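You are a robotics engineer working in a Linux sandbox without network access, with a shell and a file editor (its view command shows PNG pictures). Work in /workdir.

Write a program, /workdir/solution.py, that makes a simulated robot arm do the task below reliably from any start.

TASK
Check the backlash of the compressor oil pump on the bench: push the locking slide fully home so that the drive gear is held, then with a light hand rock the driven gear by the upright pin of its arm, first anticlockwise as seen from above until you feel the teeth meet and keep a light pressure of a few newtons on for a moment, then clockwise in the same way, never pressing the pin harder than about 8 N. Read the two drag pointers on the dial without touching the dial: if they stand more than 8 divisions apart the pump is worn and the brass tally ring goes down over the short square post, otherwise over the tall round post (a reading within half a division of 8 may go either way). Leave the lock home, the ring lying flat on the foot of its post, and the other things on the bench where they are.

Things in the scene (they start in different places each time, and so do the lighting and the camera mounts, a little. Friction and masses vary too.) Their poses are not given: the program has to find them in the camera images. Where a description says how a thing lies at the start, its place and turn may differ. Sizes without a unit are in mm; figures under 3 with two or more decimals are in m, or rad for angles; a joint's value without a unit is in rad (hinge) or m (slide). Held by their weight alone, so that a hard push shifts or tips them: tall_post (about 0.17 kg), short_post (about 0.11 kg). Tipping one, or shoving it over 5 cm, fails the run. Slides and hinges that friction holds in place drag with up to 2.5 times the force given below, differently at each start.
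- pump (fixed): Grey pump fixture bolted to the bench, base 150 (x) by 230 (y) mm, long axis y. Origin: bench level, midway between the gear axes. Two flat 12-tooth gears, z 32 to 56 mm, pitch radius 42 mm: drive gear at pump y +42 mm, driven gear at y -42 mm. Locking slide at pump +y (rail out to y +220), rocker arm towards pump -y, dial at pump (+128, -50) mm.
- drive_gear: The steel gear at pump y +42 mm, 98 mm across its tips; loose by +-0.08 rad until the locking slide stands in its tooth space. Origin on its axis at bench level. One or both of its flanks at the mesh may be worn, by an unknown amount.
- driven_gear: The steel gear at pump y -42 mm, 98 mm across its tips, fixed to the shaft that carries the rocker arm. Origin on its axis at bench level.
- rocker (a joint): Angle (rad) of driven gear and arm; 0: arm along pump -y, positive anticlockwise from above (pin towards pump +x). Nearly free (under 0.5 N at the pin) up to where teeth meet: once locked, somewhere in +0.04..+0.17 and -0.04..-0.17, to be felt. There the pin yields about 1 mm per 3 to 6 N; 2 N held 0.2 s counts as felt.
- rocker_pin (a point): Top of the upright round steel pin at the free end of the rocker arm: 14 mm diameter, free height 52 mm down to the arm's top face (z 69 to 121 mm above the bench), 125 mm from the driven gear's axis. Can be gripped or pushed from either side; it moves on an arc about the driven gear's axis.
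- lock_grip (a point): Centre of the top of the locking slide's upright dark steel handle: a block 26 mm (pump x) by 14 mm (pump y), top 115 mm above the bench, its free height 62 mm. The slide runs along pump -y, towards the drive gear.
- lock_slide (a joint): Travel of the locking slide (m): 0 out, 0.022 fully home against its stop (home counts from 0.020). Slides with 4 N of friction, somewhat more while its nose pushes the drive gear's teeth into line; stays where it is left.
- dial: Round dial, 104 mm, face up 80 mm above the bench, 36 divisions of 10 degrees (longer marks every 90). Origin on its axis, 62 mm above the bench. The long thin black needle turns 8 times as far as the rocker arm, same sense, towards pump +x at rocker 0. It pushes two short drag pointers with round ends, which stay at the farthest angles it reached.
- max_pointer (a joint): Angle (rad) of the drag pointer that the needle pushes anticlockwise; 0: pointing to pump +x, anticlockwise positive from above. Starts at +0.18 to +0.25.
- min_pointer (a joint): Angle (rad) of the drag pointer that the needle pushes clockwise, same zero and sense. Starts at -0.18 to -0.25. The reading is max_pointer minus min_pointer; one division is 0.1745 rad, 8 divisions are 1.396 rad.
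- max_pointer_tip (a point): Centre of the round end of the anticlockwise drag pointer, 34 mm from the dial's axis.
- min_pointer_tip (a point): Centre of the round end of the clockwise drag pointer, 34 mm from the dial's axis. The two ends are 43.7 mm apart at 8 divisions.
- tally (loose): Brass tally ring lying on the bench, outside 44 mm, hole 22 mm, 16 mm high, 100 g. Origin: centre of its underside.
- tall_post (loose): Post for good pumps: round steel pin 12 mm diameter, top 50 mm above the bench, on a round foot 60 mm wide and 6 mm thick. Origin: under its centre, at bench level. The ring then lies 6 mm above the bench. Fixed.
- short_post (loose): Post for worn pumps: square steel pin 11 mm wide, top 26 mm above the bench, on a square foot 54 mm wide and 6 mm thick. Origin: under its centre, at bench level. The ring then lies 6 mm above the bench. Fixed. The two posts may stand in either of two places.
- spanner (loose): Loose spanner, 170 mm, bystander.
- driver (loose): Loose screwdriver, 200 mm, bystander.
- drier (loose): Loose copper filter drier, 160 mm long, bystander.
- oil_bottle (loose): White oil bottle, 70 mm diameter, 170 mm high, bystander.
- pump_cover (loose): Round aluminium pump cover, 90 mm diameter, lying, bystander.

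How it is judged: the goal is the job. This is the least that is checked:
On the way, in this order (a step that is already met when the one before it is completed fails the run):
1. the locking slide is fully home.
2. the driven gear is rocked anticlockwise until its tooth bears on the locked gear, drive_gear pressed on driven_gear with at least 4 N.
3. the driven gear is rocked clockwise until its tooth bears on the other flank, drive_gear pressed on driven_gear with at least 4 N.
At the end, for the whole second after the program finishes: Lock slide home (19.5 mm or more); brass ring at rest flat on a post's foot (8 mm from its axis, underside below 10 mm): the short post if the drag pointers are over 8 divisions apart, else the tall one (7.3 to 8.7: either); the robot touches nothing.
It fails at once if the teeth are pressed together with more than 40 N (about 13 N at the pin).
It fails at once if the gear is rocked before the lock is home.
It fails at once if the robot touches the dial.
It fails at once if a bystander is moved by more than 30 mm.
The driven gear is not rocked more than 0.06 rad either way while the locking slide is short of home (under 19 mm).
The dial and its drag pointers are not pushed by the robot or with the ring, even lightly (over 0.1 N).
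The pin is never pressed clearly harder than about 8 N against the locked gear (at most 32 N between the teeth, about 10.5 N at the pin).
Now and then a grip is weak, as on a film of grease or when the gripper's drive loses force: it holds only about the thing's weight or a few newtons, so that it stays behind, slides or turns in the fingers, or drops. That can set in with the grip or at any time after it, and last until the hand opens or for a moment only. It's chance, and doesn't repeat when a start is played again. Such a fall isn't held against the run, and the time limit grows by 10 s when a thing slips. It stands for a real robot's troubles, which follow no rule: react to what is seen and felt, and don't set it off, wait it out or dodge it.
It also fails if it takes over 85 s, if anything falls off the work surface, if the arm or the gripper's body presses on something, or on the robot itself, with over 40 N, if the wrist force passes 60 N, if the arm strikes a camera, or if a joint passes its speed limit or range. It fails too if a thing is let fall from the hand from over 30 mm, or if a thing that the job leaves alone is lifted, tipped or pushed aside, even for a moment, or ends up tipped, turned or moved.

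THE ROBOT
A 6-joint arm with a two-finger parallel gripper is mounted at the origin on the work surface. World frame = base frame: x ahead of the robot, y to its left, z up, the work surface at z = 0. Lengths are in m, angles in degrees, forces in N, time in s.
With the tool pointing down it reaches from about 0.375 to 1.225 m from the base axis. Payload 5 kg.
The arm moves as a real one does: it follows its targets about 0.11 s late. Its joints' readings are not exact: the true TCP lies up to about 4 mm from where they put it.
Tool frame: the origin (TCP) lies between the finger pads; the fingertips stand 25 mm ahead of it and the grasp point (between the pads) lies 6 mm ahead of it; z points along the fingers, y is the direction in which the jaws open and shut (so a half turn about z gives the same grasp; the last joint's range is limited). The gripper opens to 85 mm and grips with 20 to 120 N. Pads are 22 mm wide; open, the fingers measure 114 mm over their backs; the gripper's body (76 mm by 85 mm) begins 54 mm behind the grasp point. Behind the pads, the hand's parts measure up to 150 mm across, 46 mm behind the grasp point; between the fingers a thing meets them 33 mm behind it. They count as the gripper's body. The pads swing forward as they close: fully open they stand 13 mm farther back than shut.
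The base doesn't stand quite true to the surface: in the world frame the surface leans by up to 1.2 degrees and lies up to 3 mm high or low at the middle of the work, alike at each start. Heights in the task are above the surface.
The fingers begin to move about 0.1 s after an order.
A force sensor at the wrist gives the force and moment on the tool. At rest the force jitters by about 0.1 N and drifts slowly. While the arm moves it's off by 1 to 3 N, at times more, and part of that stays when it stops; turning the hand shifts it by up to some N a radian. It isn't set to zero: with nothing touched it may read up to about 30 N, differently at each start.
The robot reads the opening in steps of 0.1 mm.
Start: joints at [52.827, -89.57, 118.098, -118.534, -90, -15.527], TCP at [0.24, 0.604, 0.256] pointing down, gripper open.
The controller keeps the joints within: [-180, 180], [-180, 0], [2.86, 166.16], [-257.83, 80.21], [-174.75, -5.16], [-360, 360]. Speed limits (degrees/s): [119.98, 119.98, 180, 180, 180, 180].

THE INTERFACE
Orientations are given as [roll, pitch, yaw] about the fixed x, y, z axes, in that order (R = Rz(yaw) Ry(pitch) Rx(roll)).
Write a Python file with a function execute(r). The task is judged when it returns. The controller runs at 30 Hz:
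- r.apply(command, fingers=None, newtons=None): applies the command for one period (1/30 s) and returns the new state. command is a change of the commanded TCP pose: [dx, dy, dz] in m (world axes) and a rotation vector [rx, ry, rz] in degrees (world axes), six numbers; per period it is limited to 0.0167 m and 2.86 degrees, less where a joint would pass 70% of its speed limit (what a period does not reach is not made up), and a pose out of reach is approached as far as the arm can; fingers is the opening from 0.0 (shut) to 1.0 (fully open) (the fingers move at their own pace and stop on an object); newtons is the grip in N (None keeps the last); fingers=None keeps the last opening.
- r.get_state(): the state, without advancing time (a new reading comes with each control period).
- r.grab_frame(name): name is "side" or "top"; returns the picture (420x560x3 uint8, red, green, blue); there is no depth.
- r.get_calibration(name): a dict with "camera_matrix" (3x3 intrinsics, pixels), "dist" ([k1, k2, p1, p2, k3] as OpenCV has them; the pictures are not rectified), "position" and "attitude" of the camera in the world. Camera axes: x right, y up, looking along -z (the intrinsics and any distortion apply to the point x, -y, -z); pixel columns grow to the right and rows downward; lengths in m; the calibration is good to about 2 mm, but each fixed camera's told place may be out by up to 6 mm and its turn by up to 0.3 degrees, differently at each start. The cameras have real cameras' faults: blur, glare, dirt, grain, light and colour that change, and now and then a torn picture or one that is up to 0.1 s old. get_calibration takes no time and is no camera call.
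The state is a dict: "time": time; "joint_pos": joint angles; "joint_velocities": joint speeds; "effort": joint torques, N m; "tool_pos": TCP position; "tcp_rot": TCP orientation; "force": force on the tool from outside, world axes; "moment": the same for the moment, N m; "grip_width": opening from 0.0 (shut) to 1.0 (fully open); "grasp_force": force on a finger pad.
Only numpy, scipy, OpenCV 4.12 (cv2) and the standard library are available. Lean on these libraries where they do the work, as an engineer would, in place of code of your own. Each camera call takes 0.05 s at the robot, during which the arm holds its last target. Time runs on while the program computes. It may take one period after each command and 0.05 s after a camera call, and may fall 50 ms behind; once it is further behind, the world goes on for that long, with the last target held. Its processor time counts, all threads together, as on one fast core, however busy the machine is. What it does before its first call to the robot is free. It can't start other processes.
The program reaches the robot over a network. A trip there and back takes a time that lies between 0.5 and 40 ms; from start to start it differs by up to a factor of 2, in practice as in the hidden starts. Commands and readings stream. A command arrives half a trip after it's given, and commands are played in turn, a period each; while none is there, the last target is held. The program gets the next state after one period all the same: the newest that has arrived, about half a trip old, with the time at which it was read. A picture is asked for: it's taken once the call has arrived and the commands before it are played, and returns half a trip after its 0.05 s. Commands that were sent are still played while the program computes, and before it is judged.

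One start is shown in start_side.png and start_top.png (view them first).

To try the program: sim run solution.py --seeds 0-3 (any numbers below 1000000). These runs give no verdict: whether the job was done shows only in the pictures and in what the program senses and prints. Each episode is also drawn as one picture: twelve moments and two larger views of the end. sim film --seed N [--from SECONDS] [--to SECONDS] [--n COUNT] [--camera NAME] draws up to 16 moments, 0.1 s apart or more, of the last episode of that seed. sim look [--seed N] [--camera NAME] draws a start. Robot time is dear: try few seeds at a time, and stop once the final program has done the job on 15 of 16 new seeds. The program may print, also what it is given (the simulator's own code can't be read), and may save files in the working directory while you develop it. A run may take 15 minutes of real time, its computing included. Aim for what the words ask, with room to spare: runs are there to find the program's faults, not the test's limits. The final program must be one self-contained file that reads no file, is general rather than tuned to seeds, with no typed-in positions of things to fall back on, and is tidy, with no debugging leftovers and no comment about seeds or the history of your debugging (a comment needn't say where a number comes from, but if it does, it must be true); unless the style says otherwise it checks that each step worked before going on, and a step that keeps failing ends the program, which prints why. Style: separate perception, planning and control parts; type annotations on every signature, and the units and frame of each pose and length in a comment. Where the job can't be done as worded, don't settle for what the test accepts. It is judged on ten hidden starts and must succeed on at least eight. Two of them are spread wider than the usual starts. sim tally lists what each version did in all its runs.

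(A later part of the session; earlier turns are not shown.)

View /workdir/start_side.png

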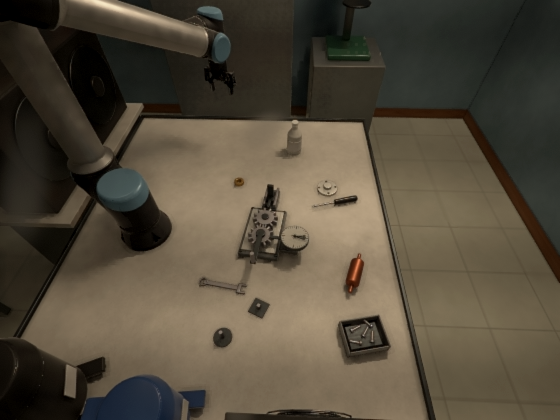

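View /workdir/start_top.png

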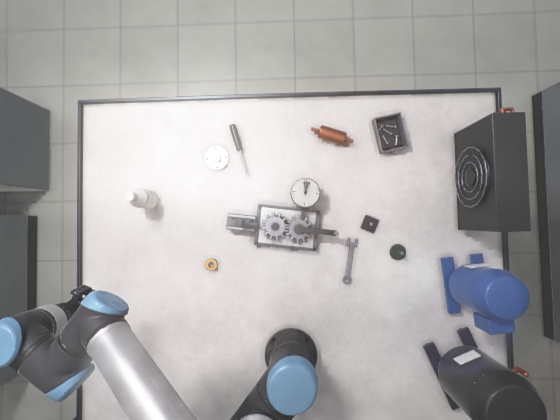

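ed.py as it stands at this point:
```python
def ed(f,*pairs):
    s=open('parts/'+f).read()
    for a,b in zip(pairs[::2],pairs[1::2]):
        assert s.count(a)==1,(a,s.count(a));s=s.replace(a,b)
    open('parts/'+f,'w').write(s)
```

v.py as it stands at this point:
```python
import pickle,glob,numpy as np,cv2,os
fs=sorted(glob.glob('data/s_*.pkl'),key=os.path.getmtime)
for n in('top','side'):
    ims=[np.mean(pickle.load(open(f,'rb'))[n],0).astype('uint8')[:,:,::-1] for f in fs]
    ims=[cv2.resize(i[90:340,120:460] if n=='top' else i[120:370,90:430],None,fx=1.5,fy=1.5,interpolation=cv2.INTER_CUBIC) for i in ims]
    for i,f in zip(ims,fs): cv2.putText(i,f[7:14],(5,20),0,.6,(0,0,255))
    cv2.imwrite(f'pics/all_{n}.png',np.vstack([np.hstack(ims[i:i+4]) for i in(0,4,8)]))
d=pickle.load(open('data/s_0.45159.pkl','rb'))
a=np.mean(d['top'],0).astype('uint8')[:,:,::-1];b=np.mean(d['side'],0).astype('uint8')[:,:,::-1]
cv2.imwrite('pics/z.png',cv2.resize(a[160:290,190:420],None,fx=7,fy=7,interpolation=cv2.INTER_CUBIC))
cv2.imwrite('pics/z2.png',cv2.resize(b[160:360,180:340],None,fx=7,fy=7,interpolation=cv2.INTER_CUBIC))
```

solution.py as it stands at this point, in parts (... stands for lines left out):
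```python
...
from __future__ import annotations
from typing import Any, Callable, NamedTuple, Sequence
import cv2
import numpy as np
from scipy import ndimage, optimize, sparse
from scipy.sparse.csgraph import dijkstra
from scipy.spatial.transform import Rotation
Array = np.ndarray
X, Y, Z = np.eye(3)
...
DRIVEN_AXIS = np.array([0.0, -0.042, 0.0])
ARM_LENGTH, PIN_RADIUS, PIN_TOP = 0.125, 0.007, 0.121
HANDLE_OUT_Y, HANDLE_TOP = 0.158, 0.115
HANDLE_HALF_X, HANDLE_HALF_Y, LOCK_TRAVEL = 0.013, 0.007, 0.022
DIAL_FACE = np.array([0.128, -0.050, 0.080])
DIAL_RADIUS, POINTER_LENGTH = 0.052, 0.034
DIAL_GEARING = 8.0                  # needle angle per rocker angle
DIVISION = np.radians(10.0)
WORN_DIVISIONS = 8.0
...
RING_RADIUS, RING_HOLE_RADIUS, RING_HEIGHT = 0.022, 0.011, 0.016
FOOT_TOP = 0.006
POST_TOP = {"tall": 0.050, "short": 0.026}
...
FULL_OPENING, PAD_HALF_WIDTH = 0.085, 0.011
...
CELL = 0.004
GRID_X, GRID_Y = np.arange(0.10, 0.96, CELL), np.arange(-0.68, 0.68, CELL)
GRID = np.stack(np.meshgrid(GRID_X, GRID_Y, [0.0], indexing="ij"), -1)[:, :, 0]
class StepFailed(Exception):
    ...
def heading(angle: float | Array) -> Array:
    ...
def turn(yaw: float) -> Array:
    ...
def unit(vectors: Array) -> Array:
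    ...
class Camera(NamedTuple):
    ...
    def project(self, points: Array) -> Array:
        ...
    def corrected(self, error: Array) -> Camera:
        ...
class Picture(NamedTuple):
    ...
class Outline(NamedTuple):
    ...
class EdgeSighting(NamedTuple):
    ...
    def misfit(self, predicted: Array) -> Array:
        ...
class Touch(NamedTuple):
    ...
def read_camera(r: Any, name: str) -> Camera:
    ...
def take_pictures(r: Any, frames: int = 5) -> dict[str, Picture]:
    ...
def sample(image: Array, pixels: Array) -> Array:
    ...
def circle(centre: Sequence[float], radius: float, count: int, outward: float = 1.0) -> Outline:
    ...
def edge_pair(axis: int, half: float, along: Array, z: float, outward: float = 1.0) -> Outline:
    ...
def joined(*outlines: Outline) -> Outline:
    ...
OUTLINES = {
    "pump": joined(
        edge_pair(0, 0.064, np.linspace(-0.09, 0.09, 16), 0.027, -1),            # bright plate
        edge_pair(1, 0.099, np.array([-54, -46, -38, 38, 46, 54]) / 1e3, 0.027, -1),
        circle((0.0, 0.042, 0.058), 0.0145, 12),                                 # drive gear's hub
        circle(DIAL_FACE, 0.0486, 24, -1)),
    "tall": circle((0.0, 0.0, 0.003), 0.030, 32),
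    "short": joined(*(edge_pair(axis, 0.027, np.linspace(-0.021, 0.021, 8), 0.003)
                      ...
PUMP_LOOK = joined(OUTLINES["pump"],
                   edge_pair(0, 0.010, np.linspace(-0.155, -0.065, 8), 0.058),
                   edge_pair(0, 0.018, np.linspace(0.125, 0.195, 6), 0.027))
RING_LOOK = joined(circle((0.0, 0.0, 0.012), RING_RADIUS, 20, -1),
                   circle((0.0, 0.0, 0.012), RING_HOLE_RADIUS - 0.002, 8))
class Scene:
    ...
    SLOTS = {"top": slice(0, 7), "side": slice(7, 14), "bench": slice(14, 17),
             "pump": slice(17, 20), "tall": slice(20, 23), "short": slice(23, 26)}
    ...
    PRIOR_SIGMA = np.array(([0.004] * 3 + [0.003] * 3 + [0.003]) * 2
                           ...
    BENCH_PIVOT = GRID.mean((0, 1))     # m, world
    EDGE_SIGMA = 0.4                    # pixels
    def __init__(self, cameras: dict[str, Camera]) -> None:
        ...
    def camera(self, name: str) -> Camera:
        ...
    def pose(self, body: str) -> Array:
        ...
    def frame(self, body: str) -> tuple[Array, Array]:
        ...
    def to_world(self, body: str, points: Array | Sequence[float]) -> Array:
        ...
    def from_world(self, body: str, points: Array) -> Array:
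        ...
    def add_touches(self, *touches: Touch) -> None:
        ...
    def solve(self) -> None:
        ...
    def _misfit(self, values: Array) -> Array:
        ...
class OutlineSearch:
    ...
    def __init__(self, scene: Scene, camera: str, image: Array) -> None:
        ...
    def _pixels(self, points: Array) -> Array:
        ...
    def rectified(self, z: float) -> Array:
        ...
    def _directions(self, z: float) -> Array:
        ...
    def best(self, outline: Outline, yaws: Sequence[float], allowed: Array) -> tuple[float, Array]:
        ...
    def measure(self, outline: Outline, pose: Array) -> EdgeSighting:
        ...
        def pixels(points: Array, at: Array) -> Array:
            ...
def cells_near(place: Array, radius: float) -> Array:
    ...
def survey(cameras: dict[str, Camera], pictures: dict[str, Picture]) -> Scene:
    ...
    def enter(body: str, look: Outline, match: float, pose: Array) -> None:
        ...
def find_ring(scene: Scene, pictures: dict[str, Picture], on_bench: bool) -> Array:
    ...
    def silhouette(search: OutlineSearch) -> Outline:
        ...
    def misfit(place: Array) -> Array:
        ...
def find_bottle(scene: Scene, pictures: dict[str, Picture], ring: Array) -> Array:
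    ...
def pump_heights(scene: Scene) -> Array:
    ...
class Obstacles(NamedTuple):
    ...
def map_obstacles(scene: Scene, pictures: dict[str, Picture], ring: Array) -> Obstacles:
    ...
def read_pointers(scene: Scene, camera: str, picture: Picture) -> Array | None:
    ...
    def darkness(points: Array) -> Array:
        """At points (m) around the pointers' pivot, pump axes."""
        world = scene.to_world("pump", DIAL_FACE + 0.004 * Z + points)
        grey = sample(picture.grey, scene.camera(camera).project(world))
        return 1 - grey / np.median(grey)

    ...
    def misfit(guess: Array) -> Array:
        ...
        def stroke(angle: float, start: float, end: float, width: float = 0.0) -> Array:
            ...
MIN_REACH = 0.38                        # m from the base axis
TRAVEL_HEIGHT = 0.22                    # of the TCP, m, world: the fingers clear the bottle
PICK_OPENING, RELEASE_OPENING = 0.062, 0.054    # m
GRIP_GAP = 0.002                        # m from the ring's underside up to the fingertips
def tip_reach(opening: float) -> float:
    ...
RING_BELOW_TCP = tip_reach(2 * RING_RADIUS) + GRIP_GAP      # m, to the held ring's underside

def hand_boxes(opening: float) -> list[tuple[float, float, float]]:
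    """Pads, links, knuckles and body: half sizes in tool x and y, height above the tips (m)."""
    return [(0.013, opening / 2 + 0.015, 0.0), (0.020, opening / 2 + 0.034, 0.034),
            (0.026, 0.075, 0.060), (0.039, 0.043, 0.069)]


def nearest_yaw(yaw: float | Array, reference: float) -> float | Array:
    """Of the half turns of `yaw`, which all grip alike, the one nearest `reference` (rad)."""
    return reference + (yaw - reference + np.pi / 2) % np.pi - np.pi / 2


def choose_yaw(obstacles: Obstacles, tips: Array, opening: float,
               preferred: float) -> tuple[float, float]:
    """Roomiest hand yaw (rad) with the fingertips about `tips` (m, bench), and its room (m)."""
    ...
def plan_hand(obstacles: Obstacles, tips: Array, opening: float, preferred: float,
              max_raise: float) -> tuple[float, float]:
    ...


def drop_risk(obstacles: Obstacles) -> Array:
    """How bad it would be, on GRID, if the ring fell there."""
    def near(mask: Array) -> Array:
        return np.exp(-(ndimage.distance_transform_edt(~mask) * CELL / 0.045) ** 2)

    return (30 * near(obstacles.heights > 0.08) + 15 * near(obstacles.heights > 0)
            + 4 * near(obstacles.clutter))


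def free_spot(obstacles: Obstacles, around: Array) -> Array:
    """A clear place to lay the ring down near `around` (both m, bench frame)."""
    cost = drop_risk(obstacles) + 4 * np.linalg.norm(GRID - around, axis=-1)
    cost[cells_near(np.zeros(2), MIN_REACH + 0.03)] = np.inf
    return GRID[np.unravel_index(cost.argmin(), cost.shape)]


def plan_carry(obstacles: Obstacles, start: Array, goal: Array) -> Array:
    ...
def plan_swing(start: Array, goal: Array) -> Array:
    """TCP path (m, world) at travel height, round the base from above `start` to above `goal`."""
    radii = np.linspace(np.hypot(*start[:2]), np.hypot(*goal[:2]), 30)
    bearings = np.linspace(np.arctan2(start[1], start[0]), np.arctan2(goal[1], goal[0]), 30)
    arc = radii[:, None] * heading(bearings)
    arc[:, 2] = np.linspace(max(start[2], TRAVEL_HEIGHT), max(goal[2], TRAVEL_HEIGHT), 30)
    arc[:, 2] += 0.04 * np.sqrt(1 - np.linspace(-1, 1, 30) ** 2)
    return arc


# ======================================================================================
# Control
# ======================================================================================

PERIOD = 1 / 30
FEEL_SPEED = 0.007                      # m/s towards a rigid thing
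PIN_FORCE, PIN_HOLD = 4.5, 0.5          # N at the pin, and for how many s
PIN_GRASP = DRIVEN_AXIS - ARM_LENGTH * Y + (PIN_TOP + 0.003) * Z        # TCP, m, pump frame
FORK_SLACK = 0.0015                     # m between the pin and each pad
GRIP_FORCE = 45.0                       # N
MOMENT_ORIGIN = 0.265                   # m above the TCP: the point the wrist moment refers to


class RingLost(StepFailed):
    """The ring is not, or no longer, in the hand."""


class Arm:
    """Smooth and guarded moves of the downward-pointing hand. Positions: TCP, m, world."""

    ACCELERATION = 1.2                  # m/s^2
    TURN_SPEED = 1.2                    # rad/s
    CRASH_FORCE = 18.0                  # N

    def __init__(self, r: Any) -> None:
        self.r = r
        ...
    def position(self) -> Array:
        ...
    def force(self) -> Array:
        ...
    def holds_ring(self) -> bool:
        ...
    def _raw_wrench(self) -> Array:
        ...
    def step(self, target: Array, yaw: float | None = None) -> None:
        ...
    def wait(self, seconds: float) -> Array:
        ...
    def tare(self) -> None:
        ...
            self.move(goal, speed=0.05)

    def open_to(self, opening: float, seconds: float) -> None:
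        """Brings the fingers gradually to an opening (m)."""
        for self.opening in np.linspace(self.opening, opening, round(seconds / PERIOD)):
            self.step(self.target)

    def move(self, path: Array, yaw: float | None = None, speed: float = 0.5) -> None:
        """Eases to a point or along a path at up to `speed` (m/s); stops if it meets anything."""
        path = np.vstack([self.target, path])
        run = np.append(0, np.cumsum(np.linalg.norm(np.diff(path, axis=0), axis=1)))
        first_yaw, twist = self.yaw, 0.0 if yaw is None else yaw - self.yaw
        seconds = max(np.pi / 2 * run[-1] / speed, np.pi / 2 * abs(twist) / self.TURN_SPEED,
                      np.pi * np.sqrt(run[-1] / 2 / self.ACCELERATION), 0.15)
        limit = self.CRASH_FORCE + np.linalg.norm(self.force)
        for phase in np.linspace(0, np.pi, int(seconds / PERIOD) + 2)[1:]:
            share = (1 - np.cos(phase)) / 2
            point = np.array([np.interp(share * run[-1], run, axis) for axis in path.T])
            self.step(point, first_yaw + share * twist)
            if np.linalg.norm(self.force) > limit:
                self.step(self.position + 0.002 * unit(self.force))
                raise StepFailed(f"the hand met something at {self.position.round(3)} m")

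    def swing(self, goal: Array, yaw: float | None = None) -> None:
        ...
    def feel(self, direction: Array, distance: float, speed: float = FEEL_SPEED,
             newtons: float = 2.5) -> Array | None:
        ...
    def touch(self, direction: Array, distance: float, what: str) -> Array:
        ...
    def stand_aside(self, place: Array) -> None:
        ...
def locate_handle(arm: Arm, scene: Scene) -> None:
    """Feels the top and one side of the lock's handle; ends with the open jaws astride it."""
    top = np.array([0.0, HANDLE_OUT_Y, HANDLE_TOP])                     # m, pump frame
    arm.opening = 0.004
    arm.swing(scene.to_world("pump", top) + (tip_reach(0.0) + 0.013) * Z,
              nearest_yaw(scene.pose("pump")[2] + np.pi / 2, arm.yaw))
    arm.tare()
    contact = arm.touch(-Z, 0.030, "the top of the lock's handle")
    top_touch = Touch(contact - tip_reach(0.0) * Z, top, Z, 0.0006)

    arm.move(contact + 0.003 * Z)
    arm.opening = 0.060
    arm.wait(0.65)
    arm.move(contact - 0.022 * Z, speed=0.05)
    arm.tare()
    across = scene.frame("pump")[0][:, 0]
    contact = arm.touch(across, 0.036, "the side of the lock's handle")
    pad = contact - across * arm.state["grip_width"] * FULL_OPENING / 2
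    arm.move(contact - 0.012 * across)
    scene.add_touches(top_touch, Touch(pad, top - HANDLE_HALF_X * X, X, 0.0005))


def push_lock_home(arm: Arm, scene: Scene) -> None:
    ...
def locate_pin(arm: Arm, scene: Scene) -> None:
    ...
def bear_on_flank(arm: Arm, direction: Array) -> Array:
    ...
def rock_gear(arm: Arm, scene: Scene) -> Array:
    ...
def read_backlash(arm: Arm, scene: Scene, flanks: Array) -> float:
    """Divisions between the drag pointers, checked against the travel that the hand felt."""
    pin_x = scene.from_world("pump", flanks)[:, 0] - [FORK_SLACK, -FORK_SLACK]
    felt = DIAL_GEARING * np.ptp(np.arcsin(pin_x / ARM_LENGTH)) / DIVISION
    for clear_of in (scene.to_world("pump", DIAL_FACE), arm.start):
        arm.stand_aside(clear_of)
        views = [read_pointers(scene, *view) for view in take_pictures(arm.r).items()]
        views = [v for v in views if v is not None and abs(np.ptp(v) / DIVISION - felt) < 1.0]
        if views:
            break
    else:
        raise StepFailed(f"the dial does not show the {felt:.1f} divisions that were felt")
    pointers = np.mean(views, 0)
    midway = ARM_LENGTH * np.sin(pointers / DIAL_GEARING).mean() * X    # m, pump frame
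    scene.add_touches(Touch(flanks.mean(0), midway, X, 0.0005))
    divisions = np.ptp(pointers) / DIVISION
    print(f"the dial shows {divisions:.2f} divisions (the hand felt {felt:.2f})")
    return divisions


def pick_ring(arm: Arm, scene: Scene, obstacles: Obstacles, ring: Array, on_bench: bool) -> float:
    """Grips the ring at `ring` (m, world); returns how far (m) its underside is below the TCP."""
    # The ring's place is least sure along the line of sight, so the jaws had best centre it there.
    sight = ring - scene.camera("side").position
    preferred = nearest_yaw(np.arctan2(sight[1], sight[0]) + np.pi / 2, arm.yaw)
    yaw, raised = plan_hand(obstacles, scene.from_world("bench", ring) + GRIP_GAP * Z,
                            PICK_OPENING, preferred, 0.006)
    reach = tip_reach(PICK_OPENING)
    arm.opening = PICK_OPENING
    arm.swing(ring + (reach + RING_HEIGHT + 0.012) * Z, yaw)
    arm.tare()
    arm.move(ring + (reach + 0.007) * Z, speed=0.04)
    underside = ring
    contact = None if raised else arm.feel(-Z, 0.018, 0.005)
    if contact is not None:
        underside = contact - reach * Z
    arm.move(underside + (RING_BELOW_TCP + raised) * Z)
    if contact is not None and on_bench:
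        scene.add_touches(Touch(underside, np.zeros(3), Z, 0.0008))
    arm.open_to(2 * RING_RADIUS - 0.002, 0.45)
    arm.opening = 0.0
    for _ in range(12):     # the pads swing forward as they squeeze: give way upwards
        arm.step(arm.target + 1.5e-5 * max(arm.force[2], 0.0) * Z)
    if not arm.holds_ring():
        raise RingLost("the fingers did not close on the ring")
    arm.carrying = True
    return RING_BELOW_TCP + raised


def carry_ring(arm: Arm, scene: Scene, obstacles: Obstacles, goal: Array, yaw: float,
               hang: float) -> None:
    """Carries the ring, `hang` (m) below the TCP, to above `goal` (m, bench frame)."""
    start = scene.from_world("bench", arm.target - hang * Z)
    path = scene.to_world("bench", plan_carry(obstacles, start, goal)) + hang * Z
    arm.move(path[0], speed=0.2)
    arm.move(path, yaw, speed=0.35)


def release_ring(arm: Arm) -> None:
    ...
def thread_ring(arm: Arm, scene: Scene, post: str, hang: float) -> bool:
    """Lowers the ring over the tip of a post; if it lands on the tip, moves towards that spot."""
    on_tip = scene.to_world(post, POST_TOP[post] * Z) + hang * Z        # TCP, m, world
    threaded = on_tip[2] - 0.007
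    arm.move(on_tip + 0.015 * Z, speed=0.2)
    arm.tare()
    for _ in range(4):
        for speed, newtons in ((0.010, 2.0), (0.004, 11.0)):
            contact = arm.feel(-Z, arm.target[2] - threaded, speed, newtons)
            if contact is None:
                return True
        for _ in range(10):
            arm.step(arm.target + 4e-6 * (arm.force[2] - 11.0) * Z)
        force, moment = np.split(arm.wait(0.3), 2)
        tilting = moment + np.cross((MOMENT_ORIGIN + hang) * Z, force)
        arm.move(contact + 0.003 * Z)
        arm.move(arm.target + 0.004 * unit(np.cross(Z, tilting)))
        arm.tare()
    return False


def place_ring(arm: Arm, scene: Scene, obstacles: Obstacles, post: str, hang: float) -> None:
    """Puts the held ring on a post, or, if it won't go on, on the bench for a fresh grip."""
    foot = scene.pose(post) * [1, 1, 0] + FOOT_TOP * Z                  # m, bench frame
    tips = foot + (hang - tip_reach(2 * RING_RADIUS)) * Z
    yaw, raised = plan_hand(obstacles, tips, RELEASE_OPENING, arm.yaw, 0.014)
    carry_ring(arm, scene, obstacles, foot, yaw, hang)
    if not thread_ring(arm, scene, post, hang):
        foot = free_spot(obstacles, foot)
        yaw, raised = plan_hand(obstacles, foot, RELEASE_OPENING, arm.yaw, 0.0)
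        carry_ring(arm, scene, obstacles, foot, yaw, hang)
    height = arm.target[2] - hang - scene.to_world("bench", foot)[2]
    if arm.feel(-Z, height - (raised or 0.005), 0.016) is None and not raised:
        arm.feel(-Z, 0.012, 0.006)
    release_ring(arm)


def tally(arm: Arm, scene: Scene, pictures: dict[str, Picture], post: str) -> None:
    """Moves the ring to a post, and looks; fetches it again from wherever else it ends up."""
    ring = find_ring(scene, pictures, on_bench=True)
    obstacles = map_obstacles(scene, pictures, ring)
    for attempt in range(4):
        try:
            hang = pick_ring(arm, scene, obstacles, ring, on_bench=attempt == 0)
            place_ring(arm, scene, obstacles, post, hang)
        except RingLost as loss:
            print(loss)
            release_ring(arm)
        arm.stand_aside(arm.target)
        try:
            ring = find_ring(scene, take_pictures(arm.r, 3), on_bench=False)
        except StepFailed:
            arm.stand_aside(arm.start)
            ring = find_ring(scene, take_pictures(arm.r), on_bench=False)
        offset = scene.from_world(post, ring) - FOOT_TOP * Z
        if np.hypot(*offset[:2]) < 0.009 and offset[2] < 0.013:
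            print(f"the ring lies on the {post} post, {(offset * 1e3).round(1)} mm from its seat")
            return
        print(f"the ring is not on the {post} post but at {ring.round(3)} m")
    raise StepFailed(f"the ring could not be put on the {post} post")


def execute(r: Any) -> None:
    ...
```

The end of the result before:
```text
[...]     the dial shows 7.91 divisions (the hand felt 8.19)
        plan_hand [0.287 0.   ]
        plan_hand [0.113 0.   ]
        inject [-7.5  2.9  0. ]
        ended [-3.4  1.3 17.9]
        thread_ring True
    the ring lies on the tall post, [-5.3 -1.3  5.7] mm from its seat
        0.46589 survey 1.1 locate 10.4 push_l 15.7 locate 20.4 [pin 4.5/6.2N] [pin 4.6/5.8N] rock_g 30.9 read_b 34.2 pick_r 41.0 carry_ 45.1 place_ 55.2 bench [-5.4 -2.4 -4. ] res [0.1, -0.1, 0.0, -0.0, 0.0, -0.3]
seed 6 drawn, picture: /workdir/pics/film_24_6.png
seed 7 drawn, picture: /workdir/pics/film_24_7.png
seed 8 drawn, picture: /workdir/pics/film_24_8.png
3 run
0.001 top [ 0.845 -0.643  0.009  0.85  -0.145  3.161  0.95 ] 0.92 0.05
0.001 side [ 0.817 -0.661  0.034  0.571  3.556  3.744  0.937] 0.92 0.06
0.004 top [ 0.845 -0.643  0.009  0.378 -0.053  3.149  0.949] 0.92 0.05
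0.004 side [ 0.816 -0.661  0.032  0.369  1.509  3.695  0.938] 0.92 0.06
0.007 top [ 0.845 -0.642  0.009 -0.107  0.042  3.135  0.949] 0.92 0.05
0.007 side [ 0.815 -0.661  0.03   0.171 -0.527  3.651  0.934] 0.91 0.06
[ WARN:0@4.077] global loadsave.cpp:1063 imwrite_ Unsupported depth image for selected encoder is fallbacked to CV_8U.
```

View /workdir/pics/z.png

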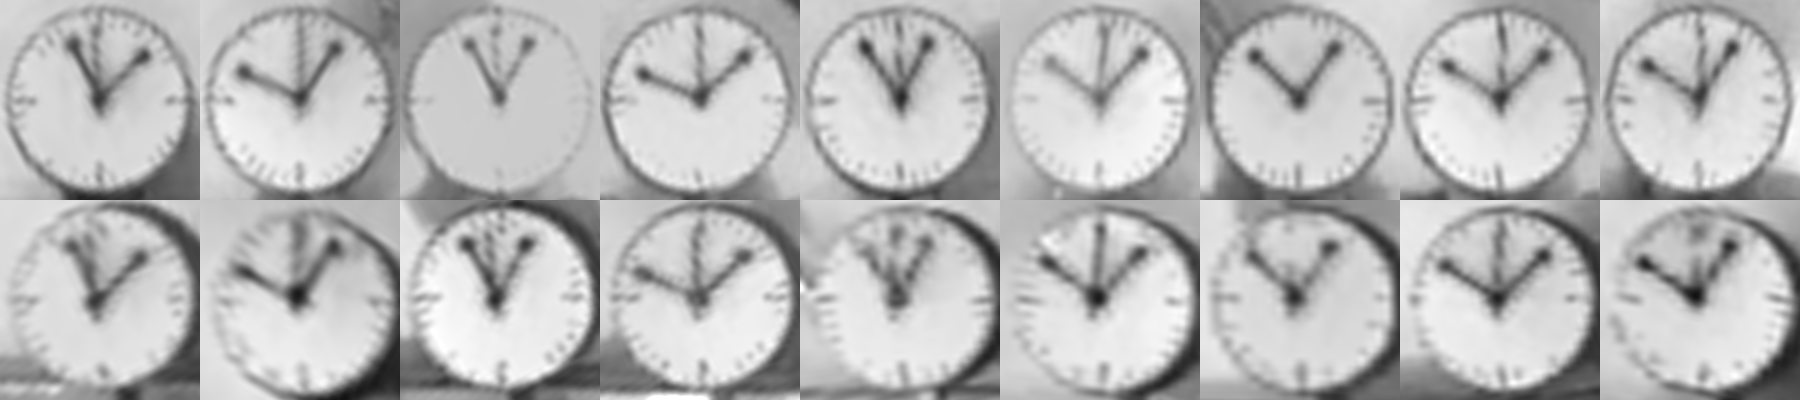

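```bash
cd /workdir; python3 - <<'E'
from ed import ed
ed('b_perc.py',"DIAL_FACE + 0.004 * Z","DIAL_FACE + 0.006 * Z")
ed('c_plan.py','''def nearest_yaw(yaw: float | Array, reference: float) -> float | Array:
    """Of the half turns of `yaw`, which all grip alike, the one nearest `reference` (rad)."""
''','''def nearest_yaw(yaw: float, current: float) -> float:
    """Of the half turns of `yaw`, which grip alike, one near `current` that spares the wrist."""
    reference = np.clip(current, -1.8, 1.8)
''')
ed('d_ctl.py',"""        first_yaw, twist = self.yaw, 0.0 if yaw is None else yaw - self.yaw
        seconds = max(np.pi / 2 * run[-1] / speed, np.pi / 2 * abs(twist) / self.TURN_SPEED,
                      np.pi * np.sqrt(run[-1] / 2 / self.ACCELERATION), 0.15)
""","""        first_yaw, twist = self.yaw, 0.0 if yaw is None else nearest_yaw(yaw, self.yaw) - self.yaw
        ramp = max(min(speed / self.ACCELERATION, np.sqrt(run[-1] / self.ACCELERATION)), 0.09)
        cruise = max(run[-1] / speed, abs(twist) / self.TURN_SPEED, ramp)
        pace = np.convolve(*(np.ones(int(seconds / PERIOD) + 1) for seconds in (ramp, cruise)))
""","""        for phase in np.linspace(0, np.pi, int(seconds / PERIOD) + 2)[1:]:
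            share = (1 - np.cos(phase)) / 2
""","""        for share in np.cumsum(pace) / pace.sum():
""","speed: float = 0.5)","speed: float = 0.45)","ACCELERATION = 1.2","ACCELERATION = 1.0",
"""nearest_yaw(scene.pose("pump")[2] + np.pi / 2, arm.yaw))""","""scene.pose("pump")[2] + np.pi / 2)""",
"nearest_yaw(np.arctan2(sight[1], sight[0]) + np.pi / 2, arm.yaw)","np.arctan2(sight[1], sight[0]) + np.pi / 2",
"""        views = [read_pointers(scene, *view) for view in take_pictures(arm.r).items()]
        views = [v for v in views if v is not None and abs(np.ptp(v) / DIVISION - felt) < 1.0]
""","""        views = {}
        for camera, picture in take_pictures(arm.r).items():
            angles = read_pointers(scene, camera, picture)
            if angles is not None and abs(np.ptp(angles) / DIVISION - felt) < 0.8:
                views[camera] = angles
""","pointers = np.mean(views, 0)","""pointers = np.average(list(views.values()), 0, [3 if name == "top" else 1 for name in views])""",
"0.004 * unit(np.cross","0.005 * unit(np.cross",
"""        for _ in range(10):
            arm.step(arm.target + 4e-6""","""        if contact[2] > on_tip[2] + 0.005:      # the ring has slid or turned in the fingers
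            arm.move(contact + 0.003 * Z)
            break
        for _ in range(10):
            arm.step(arm.target + 4e-6""",
"""            release_ring(arm)
        arm.stand_aside(arm.target)
""","""            release_ring(arm)
        if arm.state["time"] > LAST_LOOK:
            arm.move(arm.target + 0.06 * Z)
            raise StepFailed("no time is left to look where the ring lies")
        arm.stand_aside(arm.target)
""","FEEL_SPEED = 0.007","LAST_LOOK = 79.0                        # s: a look that starts later would overrun the time limit\nFEEL_SPEED = 0.007",
"arm.move(path, yaw, speed=0.35)","arm.move(path, yaw, speed=0.3)",
"contact - 0.022 * Z, speed=0.05","contact - 0.022 * Z, speed=0.04")
E
cat parts/[abcd]_*.py > solution.py
cat > t3.py <<'E'
import pickle,glob,sys
exec(open('solution.py').read())
ims=[]
for f in sys.argv[1:]:
    d=pickle.load(open(f,'rb'))
    class R:
        it={n:iter(d[n]) for n in('top','side')}
        def get_calibration(s,n): return d['cal'][n]
        def grab_frame(s,n): return next(s.it[n])
    r=R();p=take_pictures(r);sc=survey({n:read_camera(r,n) for n in p},p);ring=find_ring(sc,p,True);ob=map_obstacles(sc,p,ring);rb=sc.from_world('bench',ring)
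    im=cv2.cvtColor(np.clip(OutlineSearch(sc,'top',p['top'].grey).rectified(0)*180,0,255).astype('u1'),8)
    im[ob.clutter,1]=200;im[ob.heights>0,2]=230;im=cv2.resize(im,None,fx=2,fy=2)
    px=lambda P:np.c_[(P[:,1]-GRID_Y[0])/CELL*2+1,(P[:,0]-GRID_X[0])/CELL*2+1].astype('i4');o=[]
    for t,w in((rb,.062),(sc.pose('tall')*[1,1,0]+.006*Z,.054),(sc.pose('short')*[1,1,0]+.006*Z,.054)):
        y,room=choose_yaw(ob,t+.002*Z,w,0);o.append(round(room*1e3))
        for a,b,_ in hand_boxes(w): cv2.polylines(im,[px(np.array([[a,b,0],[-a,b,0],[-a,-b,0],[a,-b,0]])@turn(y).T+t)],1,(255,0,0))
        if w<.06: P=plan_carry(ob,rb,t);cv2.polylines(im,[px(P)],0,(0,255,255));o.append('z%d'%(P[:,2].max()*1e3))
    print(f,o);ims.append(im[::-1,::-1][:370,20:660])
ims+=[ims[0]*0]*(-len(ims)%3)
cv2.imwrite('pics/z.png',np.vstack([np.hstack(ims[i:i+3]) for i in range(0,len(ims),3)]))
E
python3 t3.py data/s_*
```

View /workdir/pics/z.png

```text
data/s_0.43084.pkl [25, 25, 'z130', 25, 'z130']
data/s_0.43391.pkl [25, 25, 'z68', 25, 'z68']
data/s_0.43493.pkl [25, 25, 'z79', 25, 'z79']
data/s_0.44078.pkl [21, 25, 'z155', 25, 'z155']
data/s_0.44394.pkl [25, 25, 'z68', 25, 'z68']
data/s_0.44423.pkl [25, 25, 'z68', 25, 'z74']
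data/s_0.44529.pkl [25, 25, 'z68', 25, 'z68']
data/s_0.45159.pkl [25, 25, 'z68', 25, 'z68']
data/s_0.45831.pkl [25, 25, 'z68', 25, 'z105']
data/s_0.46589.pkl [25, 25, 'z68', 25, 'z68']
data/s_0.47062.pkl [25, 25, 'z68', 25, 'z68']
data/s_0.47108.pkl [25, 25, 'z155', 25, 'z155']
```

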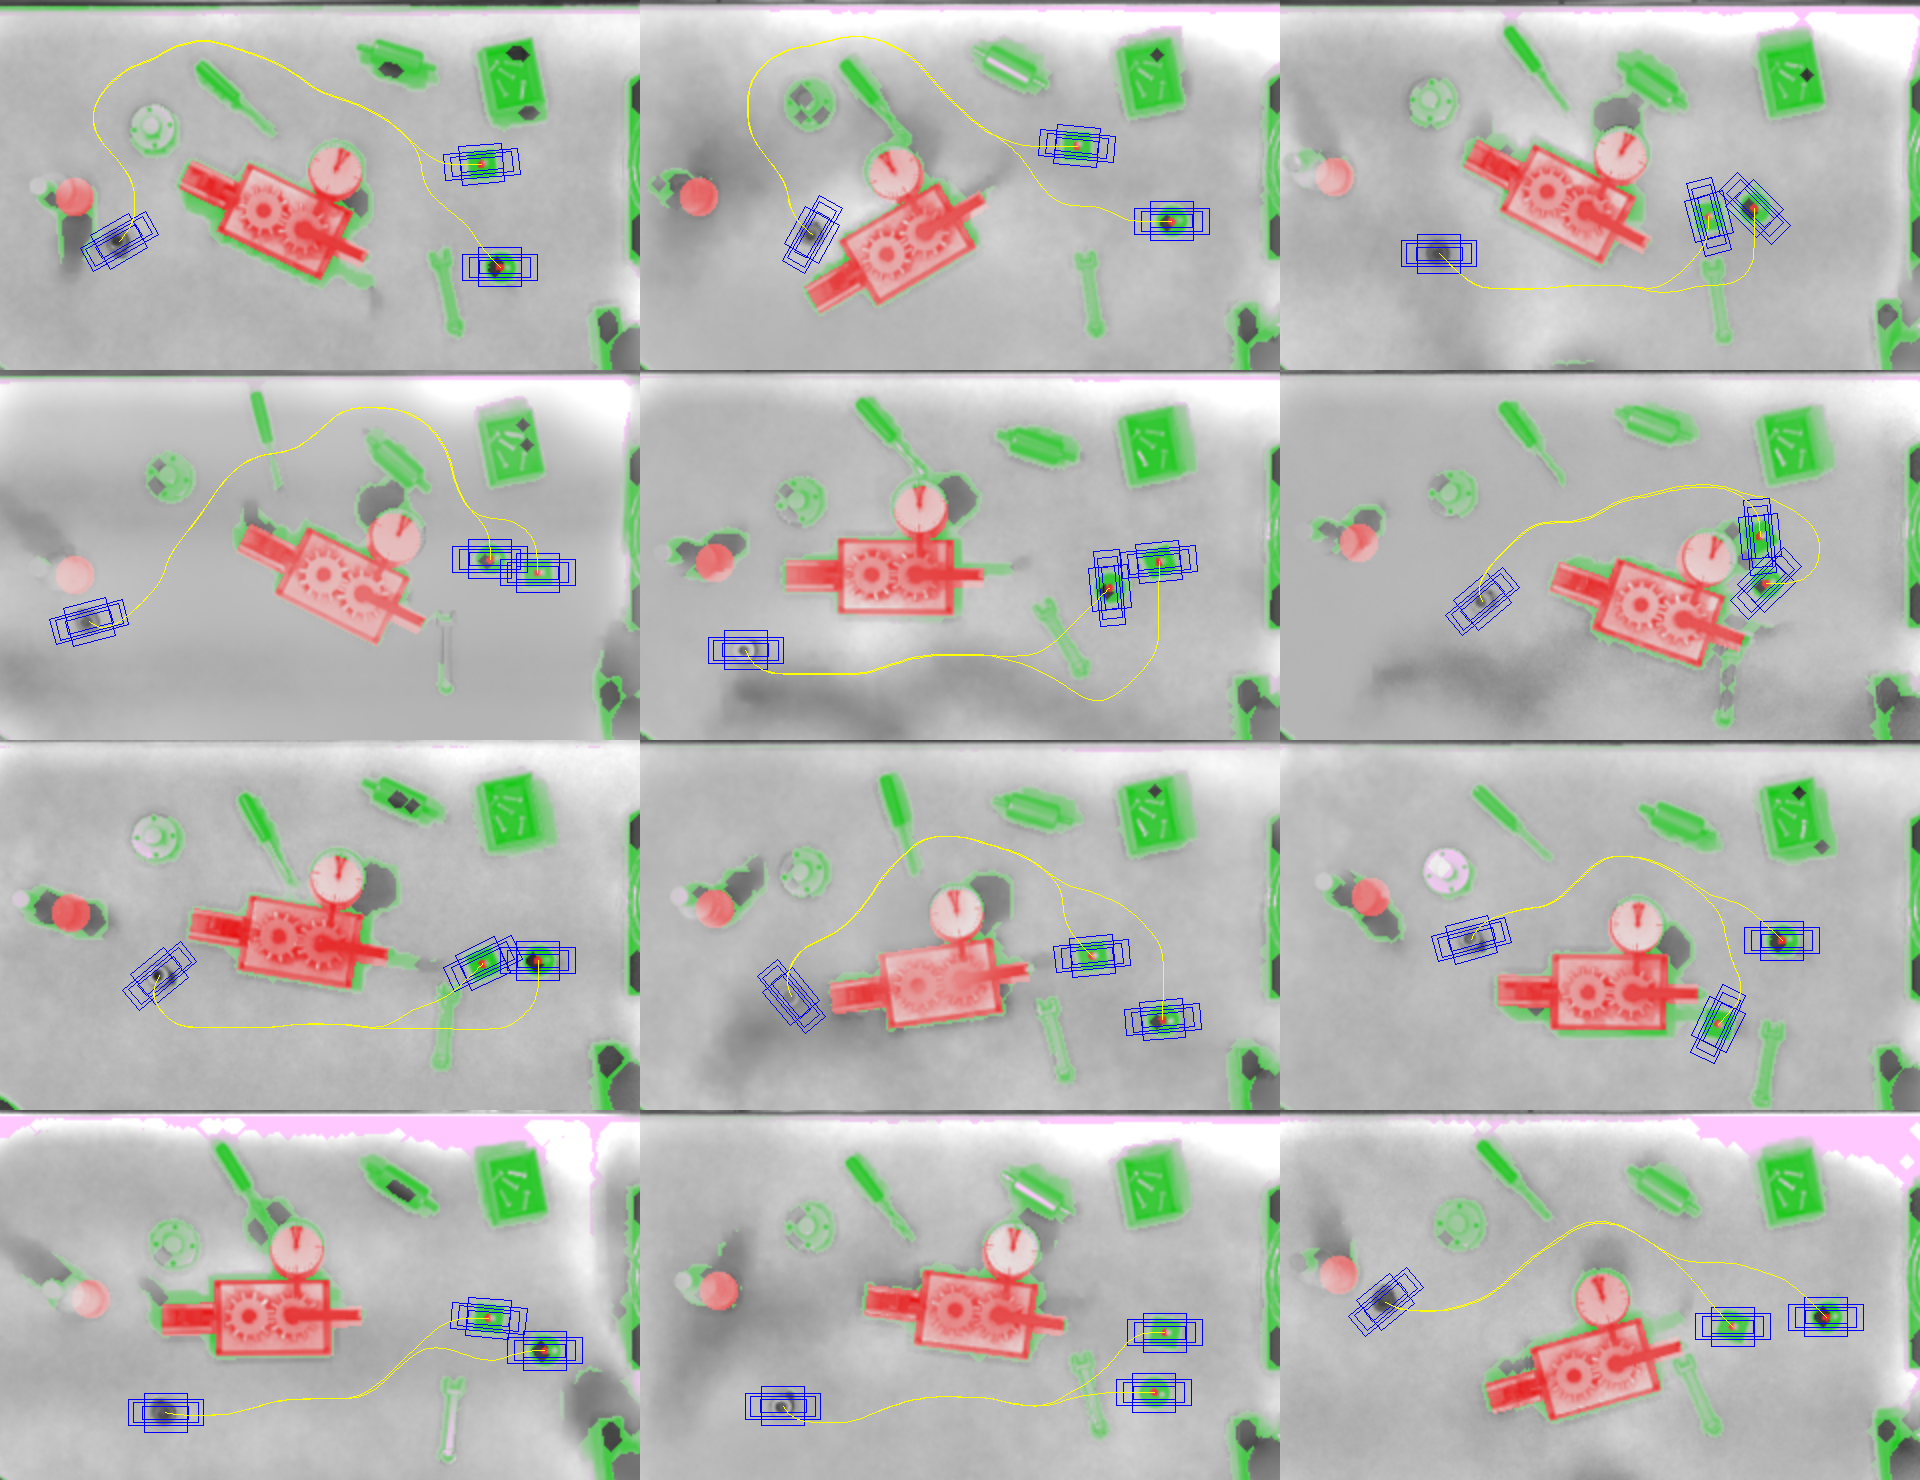

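```bash
cd /workdir; python3 - <<'E'
from ed import ed
ed('c_plan.py',"""    return (30 * near(obstacles.heights > 0.08) + 15 * near(obstacles.heights > 0)
            + 4 * near(obstacles.clutter))""","""    return (12 * near(obstacles.heights > 0.08) + 6 * near(obstacles.heights > 0)
            + 1.5 * near(obstacles.clutter))""","drop_risk(obstacles) + 4 * np","drop_risk(obstacles) + 2 * np")
E
cat parts/[abcd]_*.py > solution.py; cat solution.py parts/log.py > dev.py; sim run dev.py --seeds 20-27 | grep -v -e plan_hand -e drawn | sed 's/(forces smoothed.*limit)//'
```

```text
seed 20: ran (53.32 s, 0.68 s of it while the program computed)
  peaks : {'wrist_N': 24.0, 'joint_speed': 0.48}
  printed:
    lock home after 18.9 mm
        read_pointers [ 0.544 -0.857]
        read_pointers [ 0.489 -0.848]
    the dial shows 7.94 divisions (the hand felt 8.02)
        thread_ring True
    the ring lies on the tall post, [ 0.  -2.5  4. ] mm from its seat
        0.46623 survey 1.1 locate 10.2 push_l 15.7 locate 20.1 [pin 4.5/5.4N] [pin 4.5/5.4N] rock_g 29.8 read_b 32.7 pick_r 38.8 carry_ 43.5 place_ 49.5 bench [-4.3 -7.5 -4.5] res [-0.1, 0.0, -0.1, 0.1, -0.1, 0.1]
seed 21: ran (54.03 s, 0.65 s of it while the program computed)
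  peaks : {'wrist_N': 25.4, 'joint_speed': 0.4}
  printed:
    lock home after 17.7 mm
        read_pointers [ 0.777 -0.48 ]
        read_pointers [ 0.778 -0.506]
    the dial shows 7.24 divisions (the hand felt 7.48)
        thread_ring True
    the ring lies on the tall post, [-0.9 -2.   3.5] mm from its seat
        0.46583 survey 1.1 locate 9.9 push_l 16.9 locate 21.3 [pin 4.5/6.0N] [pin 4.5/5.7N] rock_g 30.7 read_b 33.6 pick_r 39.9 carry_ 44.0 place_ 50.1 bench [-3.8 -8.4 -0.7] res [-0.0, -0.1, -0.1, 0.1, 0.1, -0.1]
seed 22: ran (54.24 s, 0.76 s of it while the program computed)
  peaks : {'wrist_N': 25.96, 'joint_speed': 0.48}
  printed:
    lock home after 22.0 mm
        read_pointers [ 1.151 -0.788]
        read_pointers [ 1.155 -0.79 ]
    the dial shows 11.12 divisions (the hand felt 11.24)
        thread_ring True
    the ring lies on the short post, [-3.8  0.7  3.1] mm from its seat
        0.43860 survey 1.1 locate 11.0 push_l 16.6 locate 21.1 [pin 4.6/5.7N] [pin 4.5/4.7N] rock_g 33.0 read_b 36.0 pick_r 41.6 carry_ 45.9 place_ 50.2 bench [-4.5 -5.2 -7.6] res [-0.2, -0.2, 0.1, -0.1, 0.2, 0.1]
seed 23: ran (52.41 s, 0.73 s of it while the program computed)
  peaks : {'wrist_N': 18.89, 'joint_speed': 0.42}
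  printed:
    lock home after 18.7 mm
        read_pointers [ 0.606 -0.531]
        read_pointers [ 0.579 -0.531]
    the dial shows 6.47 divisions (the hand felt 6.68)
        thread_ring True
    the ring lies on the tall post, [ 0.2 -0.8  3.6] mm from its seat
        0.45654 survey 1.1 locate 10.6 push_l 16.0 locate 20.5 [pin 4.5/6.0N] [pin 4.6/6.1N] rock_g 29.3 read_b 32.1 pick_r 38.5 carry_ 42.9 place_ 48.5 bench [-4.2 -2.7  1.5] res [0.3, -0.1, 0.0, -0.0, 0.0, -0.6]
seed 24: ran (53.29 s, 0.72 s of it while the program computed)
  peaks : {'wrist_N': 21.06, 'joint_speed': 0.46}
  printed:
    lock home after 18.6 mm
        read_pointers [ 1.166 -0.472]
        read_pointers [ 1.18  -0.458]
    the dial shows 9.38 divisions (the hand felt 9.56)
        thread_ring True
    the ring lies on the short post, [-0.9 -1.9  0.4] mm from its seat
        0.45598 survey 1.1 locate 10.4 push_l 16.7 locate 21.1 [pin 4.5/5.6N] [pin 4.5/5.9N] rock_g 31.8 read_b 34.8 pick_r 40.9 carry_ 45.3 place_ 49.4 bench [-5.9 -1.5 -0.3] res [-0.0, 0.1, -0.1, 0.0, -0.1, 0.0]
seed 25: ran (54.99 s, 0.71 s of it while the program computed)
  peaks : {'wrist_N': 26.13, 'joint_speed': 0.41}
  printed:
    lock home after 21.7 mm
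        read_pointers [ 1.251 -0.756]
        read_pointers [ 1.267 -0.77 ]
    the dial shows 11.54 divisions (the hand felt 11.81)
        thread_ring True
    the ring lies on the short post, [ 0.2 -1.4  3.3] mm from its seat
        0.44140 survey 1.1 locate 10.9 push_l 16.9 locate 21.4 [pin 4.5/5.6N] [pin 4.5/5.3N] rock_g 33.6 read_b 36.6 pick_r 43.3 carry_ 46.8 place_ 51.1 bench [-4.4 -3.4 -2.3] res [0.2, -0.0, 0.1, -0.1, 0.0, -0.5]
seed 26: ran (51.97 s, 0.72 s of it while the program computed)
  peaks : {'wrist_N': 22.13, 'joint_speed': 0.47}
  printed:
    lock home after 19.5 mm
        read_pointers [ 0.976 -0.523]
        read_pointers [ 0.95  -0.519]
    the dial shows 8.55 divisions (the hand felt 8.64)
        thread_ring True
    the ring lies on the short post, [-0.5 -1.1  1.2] mm from its seat
        0.47036 survey 1.1 locate 10.6 push_l 16.5 locate 21.0 [pin 4.4/5.6N] [pin 4.4/5.0N] rock_g 31.1 read_b 34.2 pick_r 40.4 carry_ 43.8 place_ 48.1 bench [-4.5 -5.3 -8.2] res [-0.0, -0.2, 0.2, -0.2, 0.2, -0.2]
seed 27: ran (52.61 s, 0.7 s of it while the program computed)
  peaks : {'wrist_N': 21.47, 'joint_speed': 0.44}
  printed:
    lock home after 20.9 mm
        read_pointers [ 0.454 -0.503]
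        read_pointers [ 0.423 -0.507]
    the dial shows 5.45 divisions (the hand felt 5.71)
        thread_ring True
    the ring lies on the tall post, [ 0.5 -0.5  4.5] mm from its seat
        0.44479 survey 1.1 locate 10.5 push_l 16.2 locate 20.8 [pin 4.6/6.1N] [pin 4.5/5.8N] rock_g 28.9 read_b 31.8 pick_r 37.9 carry_ 42.7 place_ 48.7 bench [-3.7 -8.2 -3.5] res [0.0, 0.0, 0.1, -0.1, -0.1, -0.2]
8 run
```

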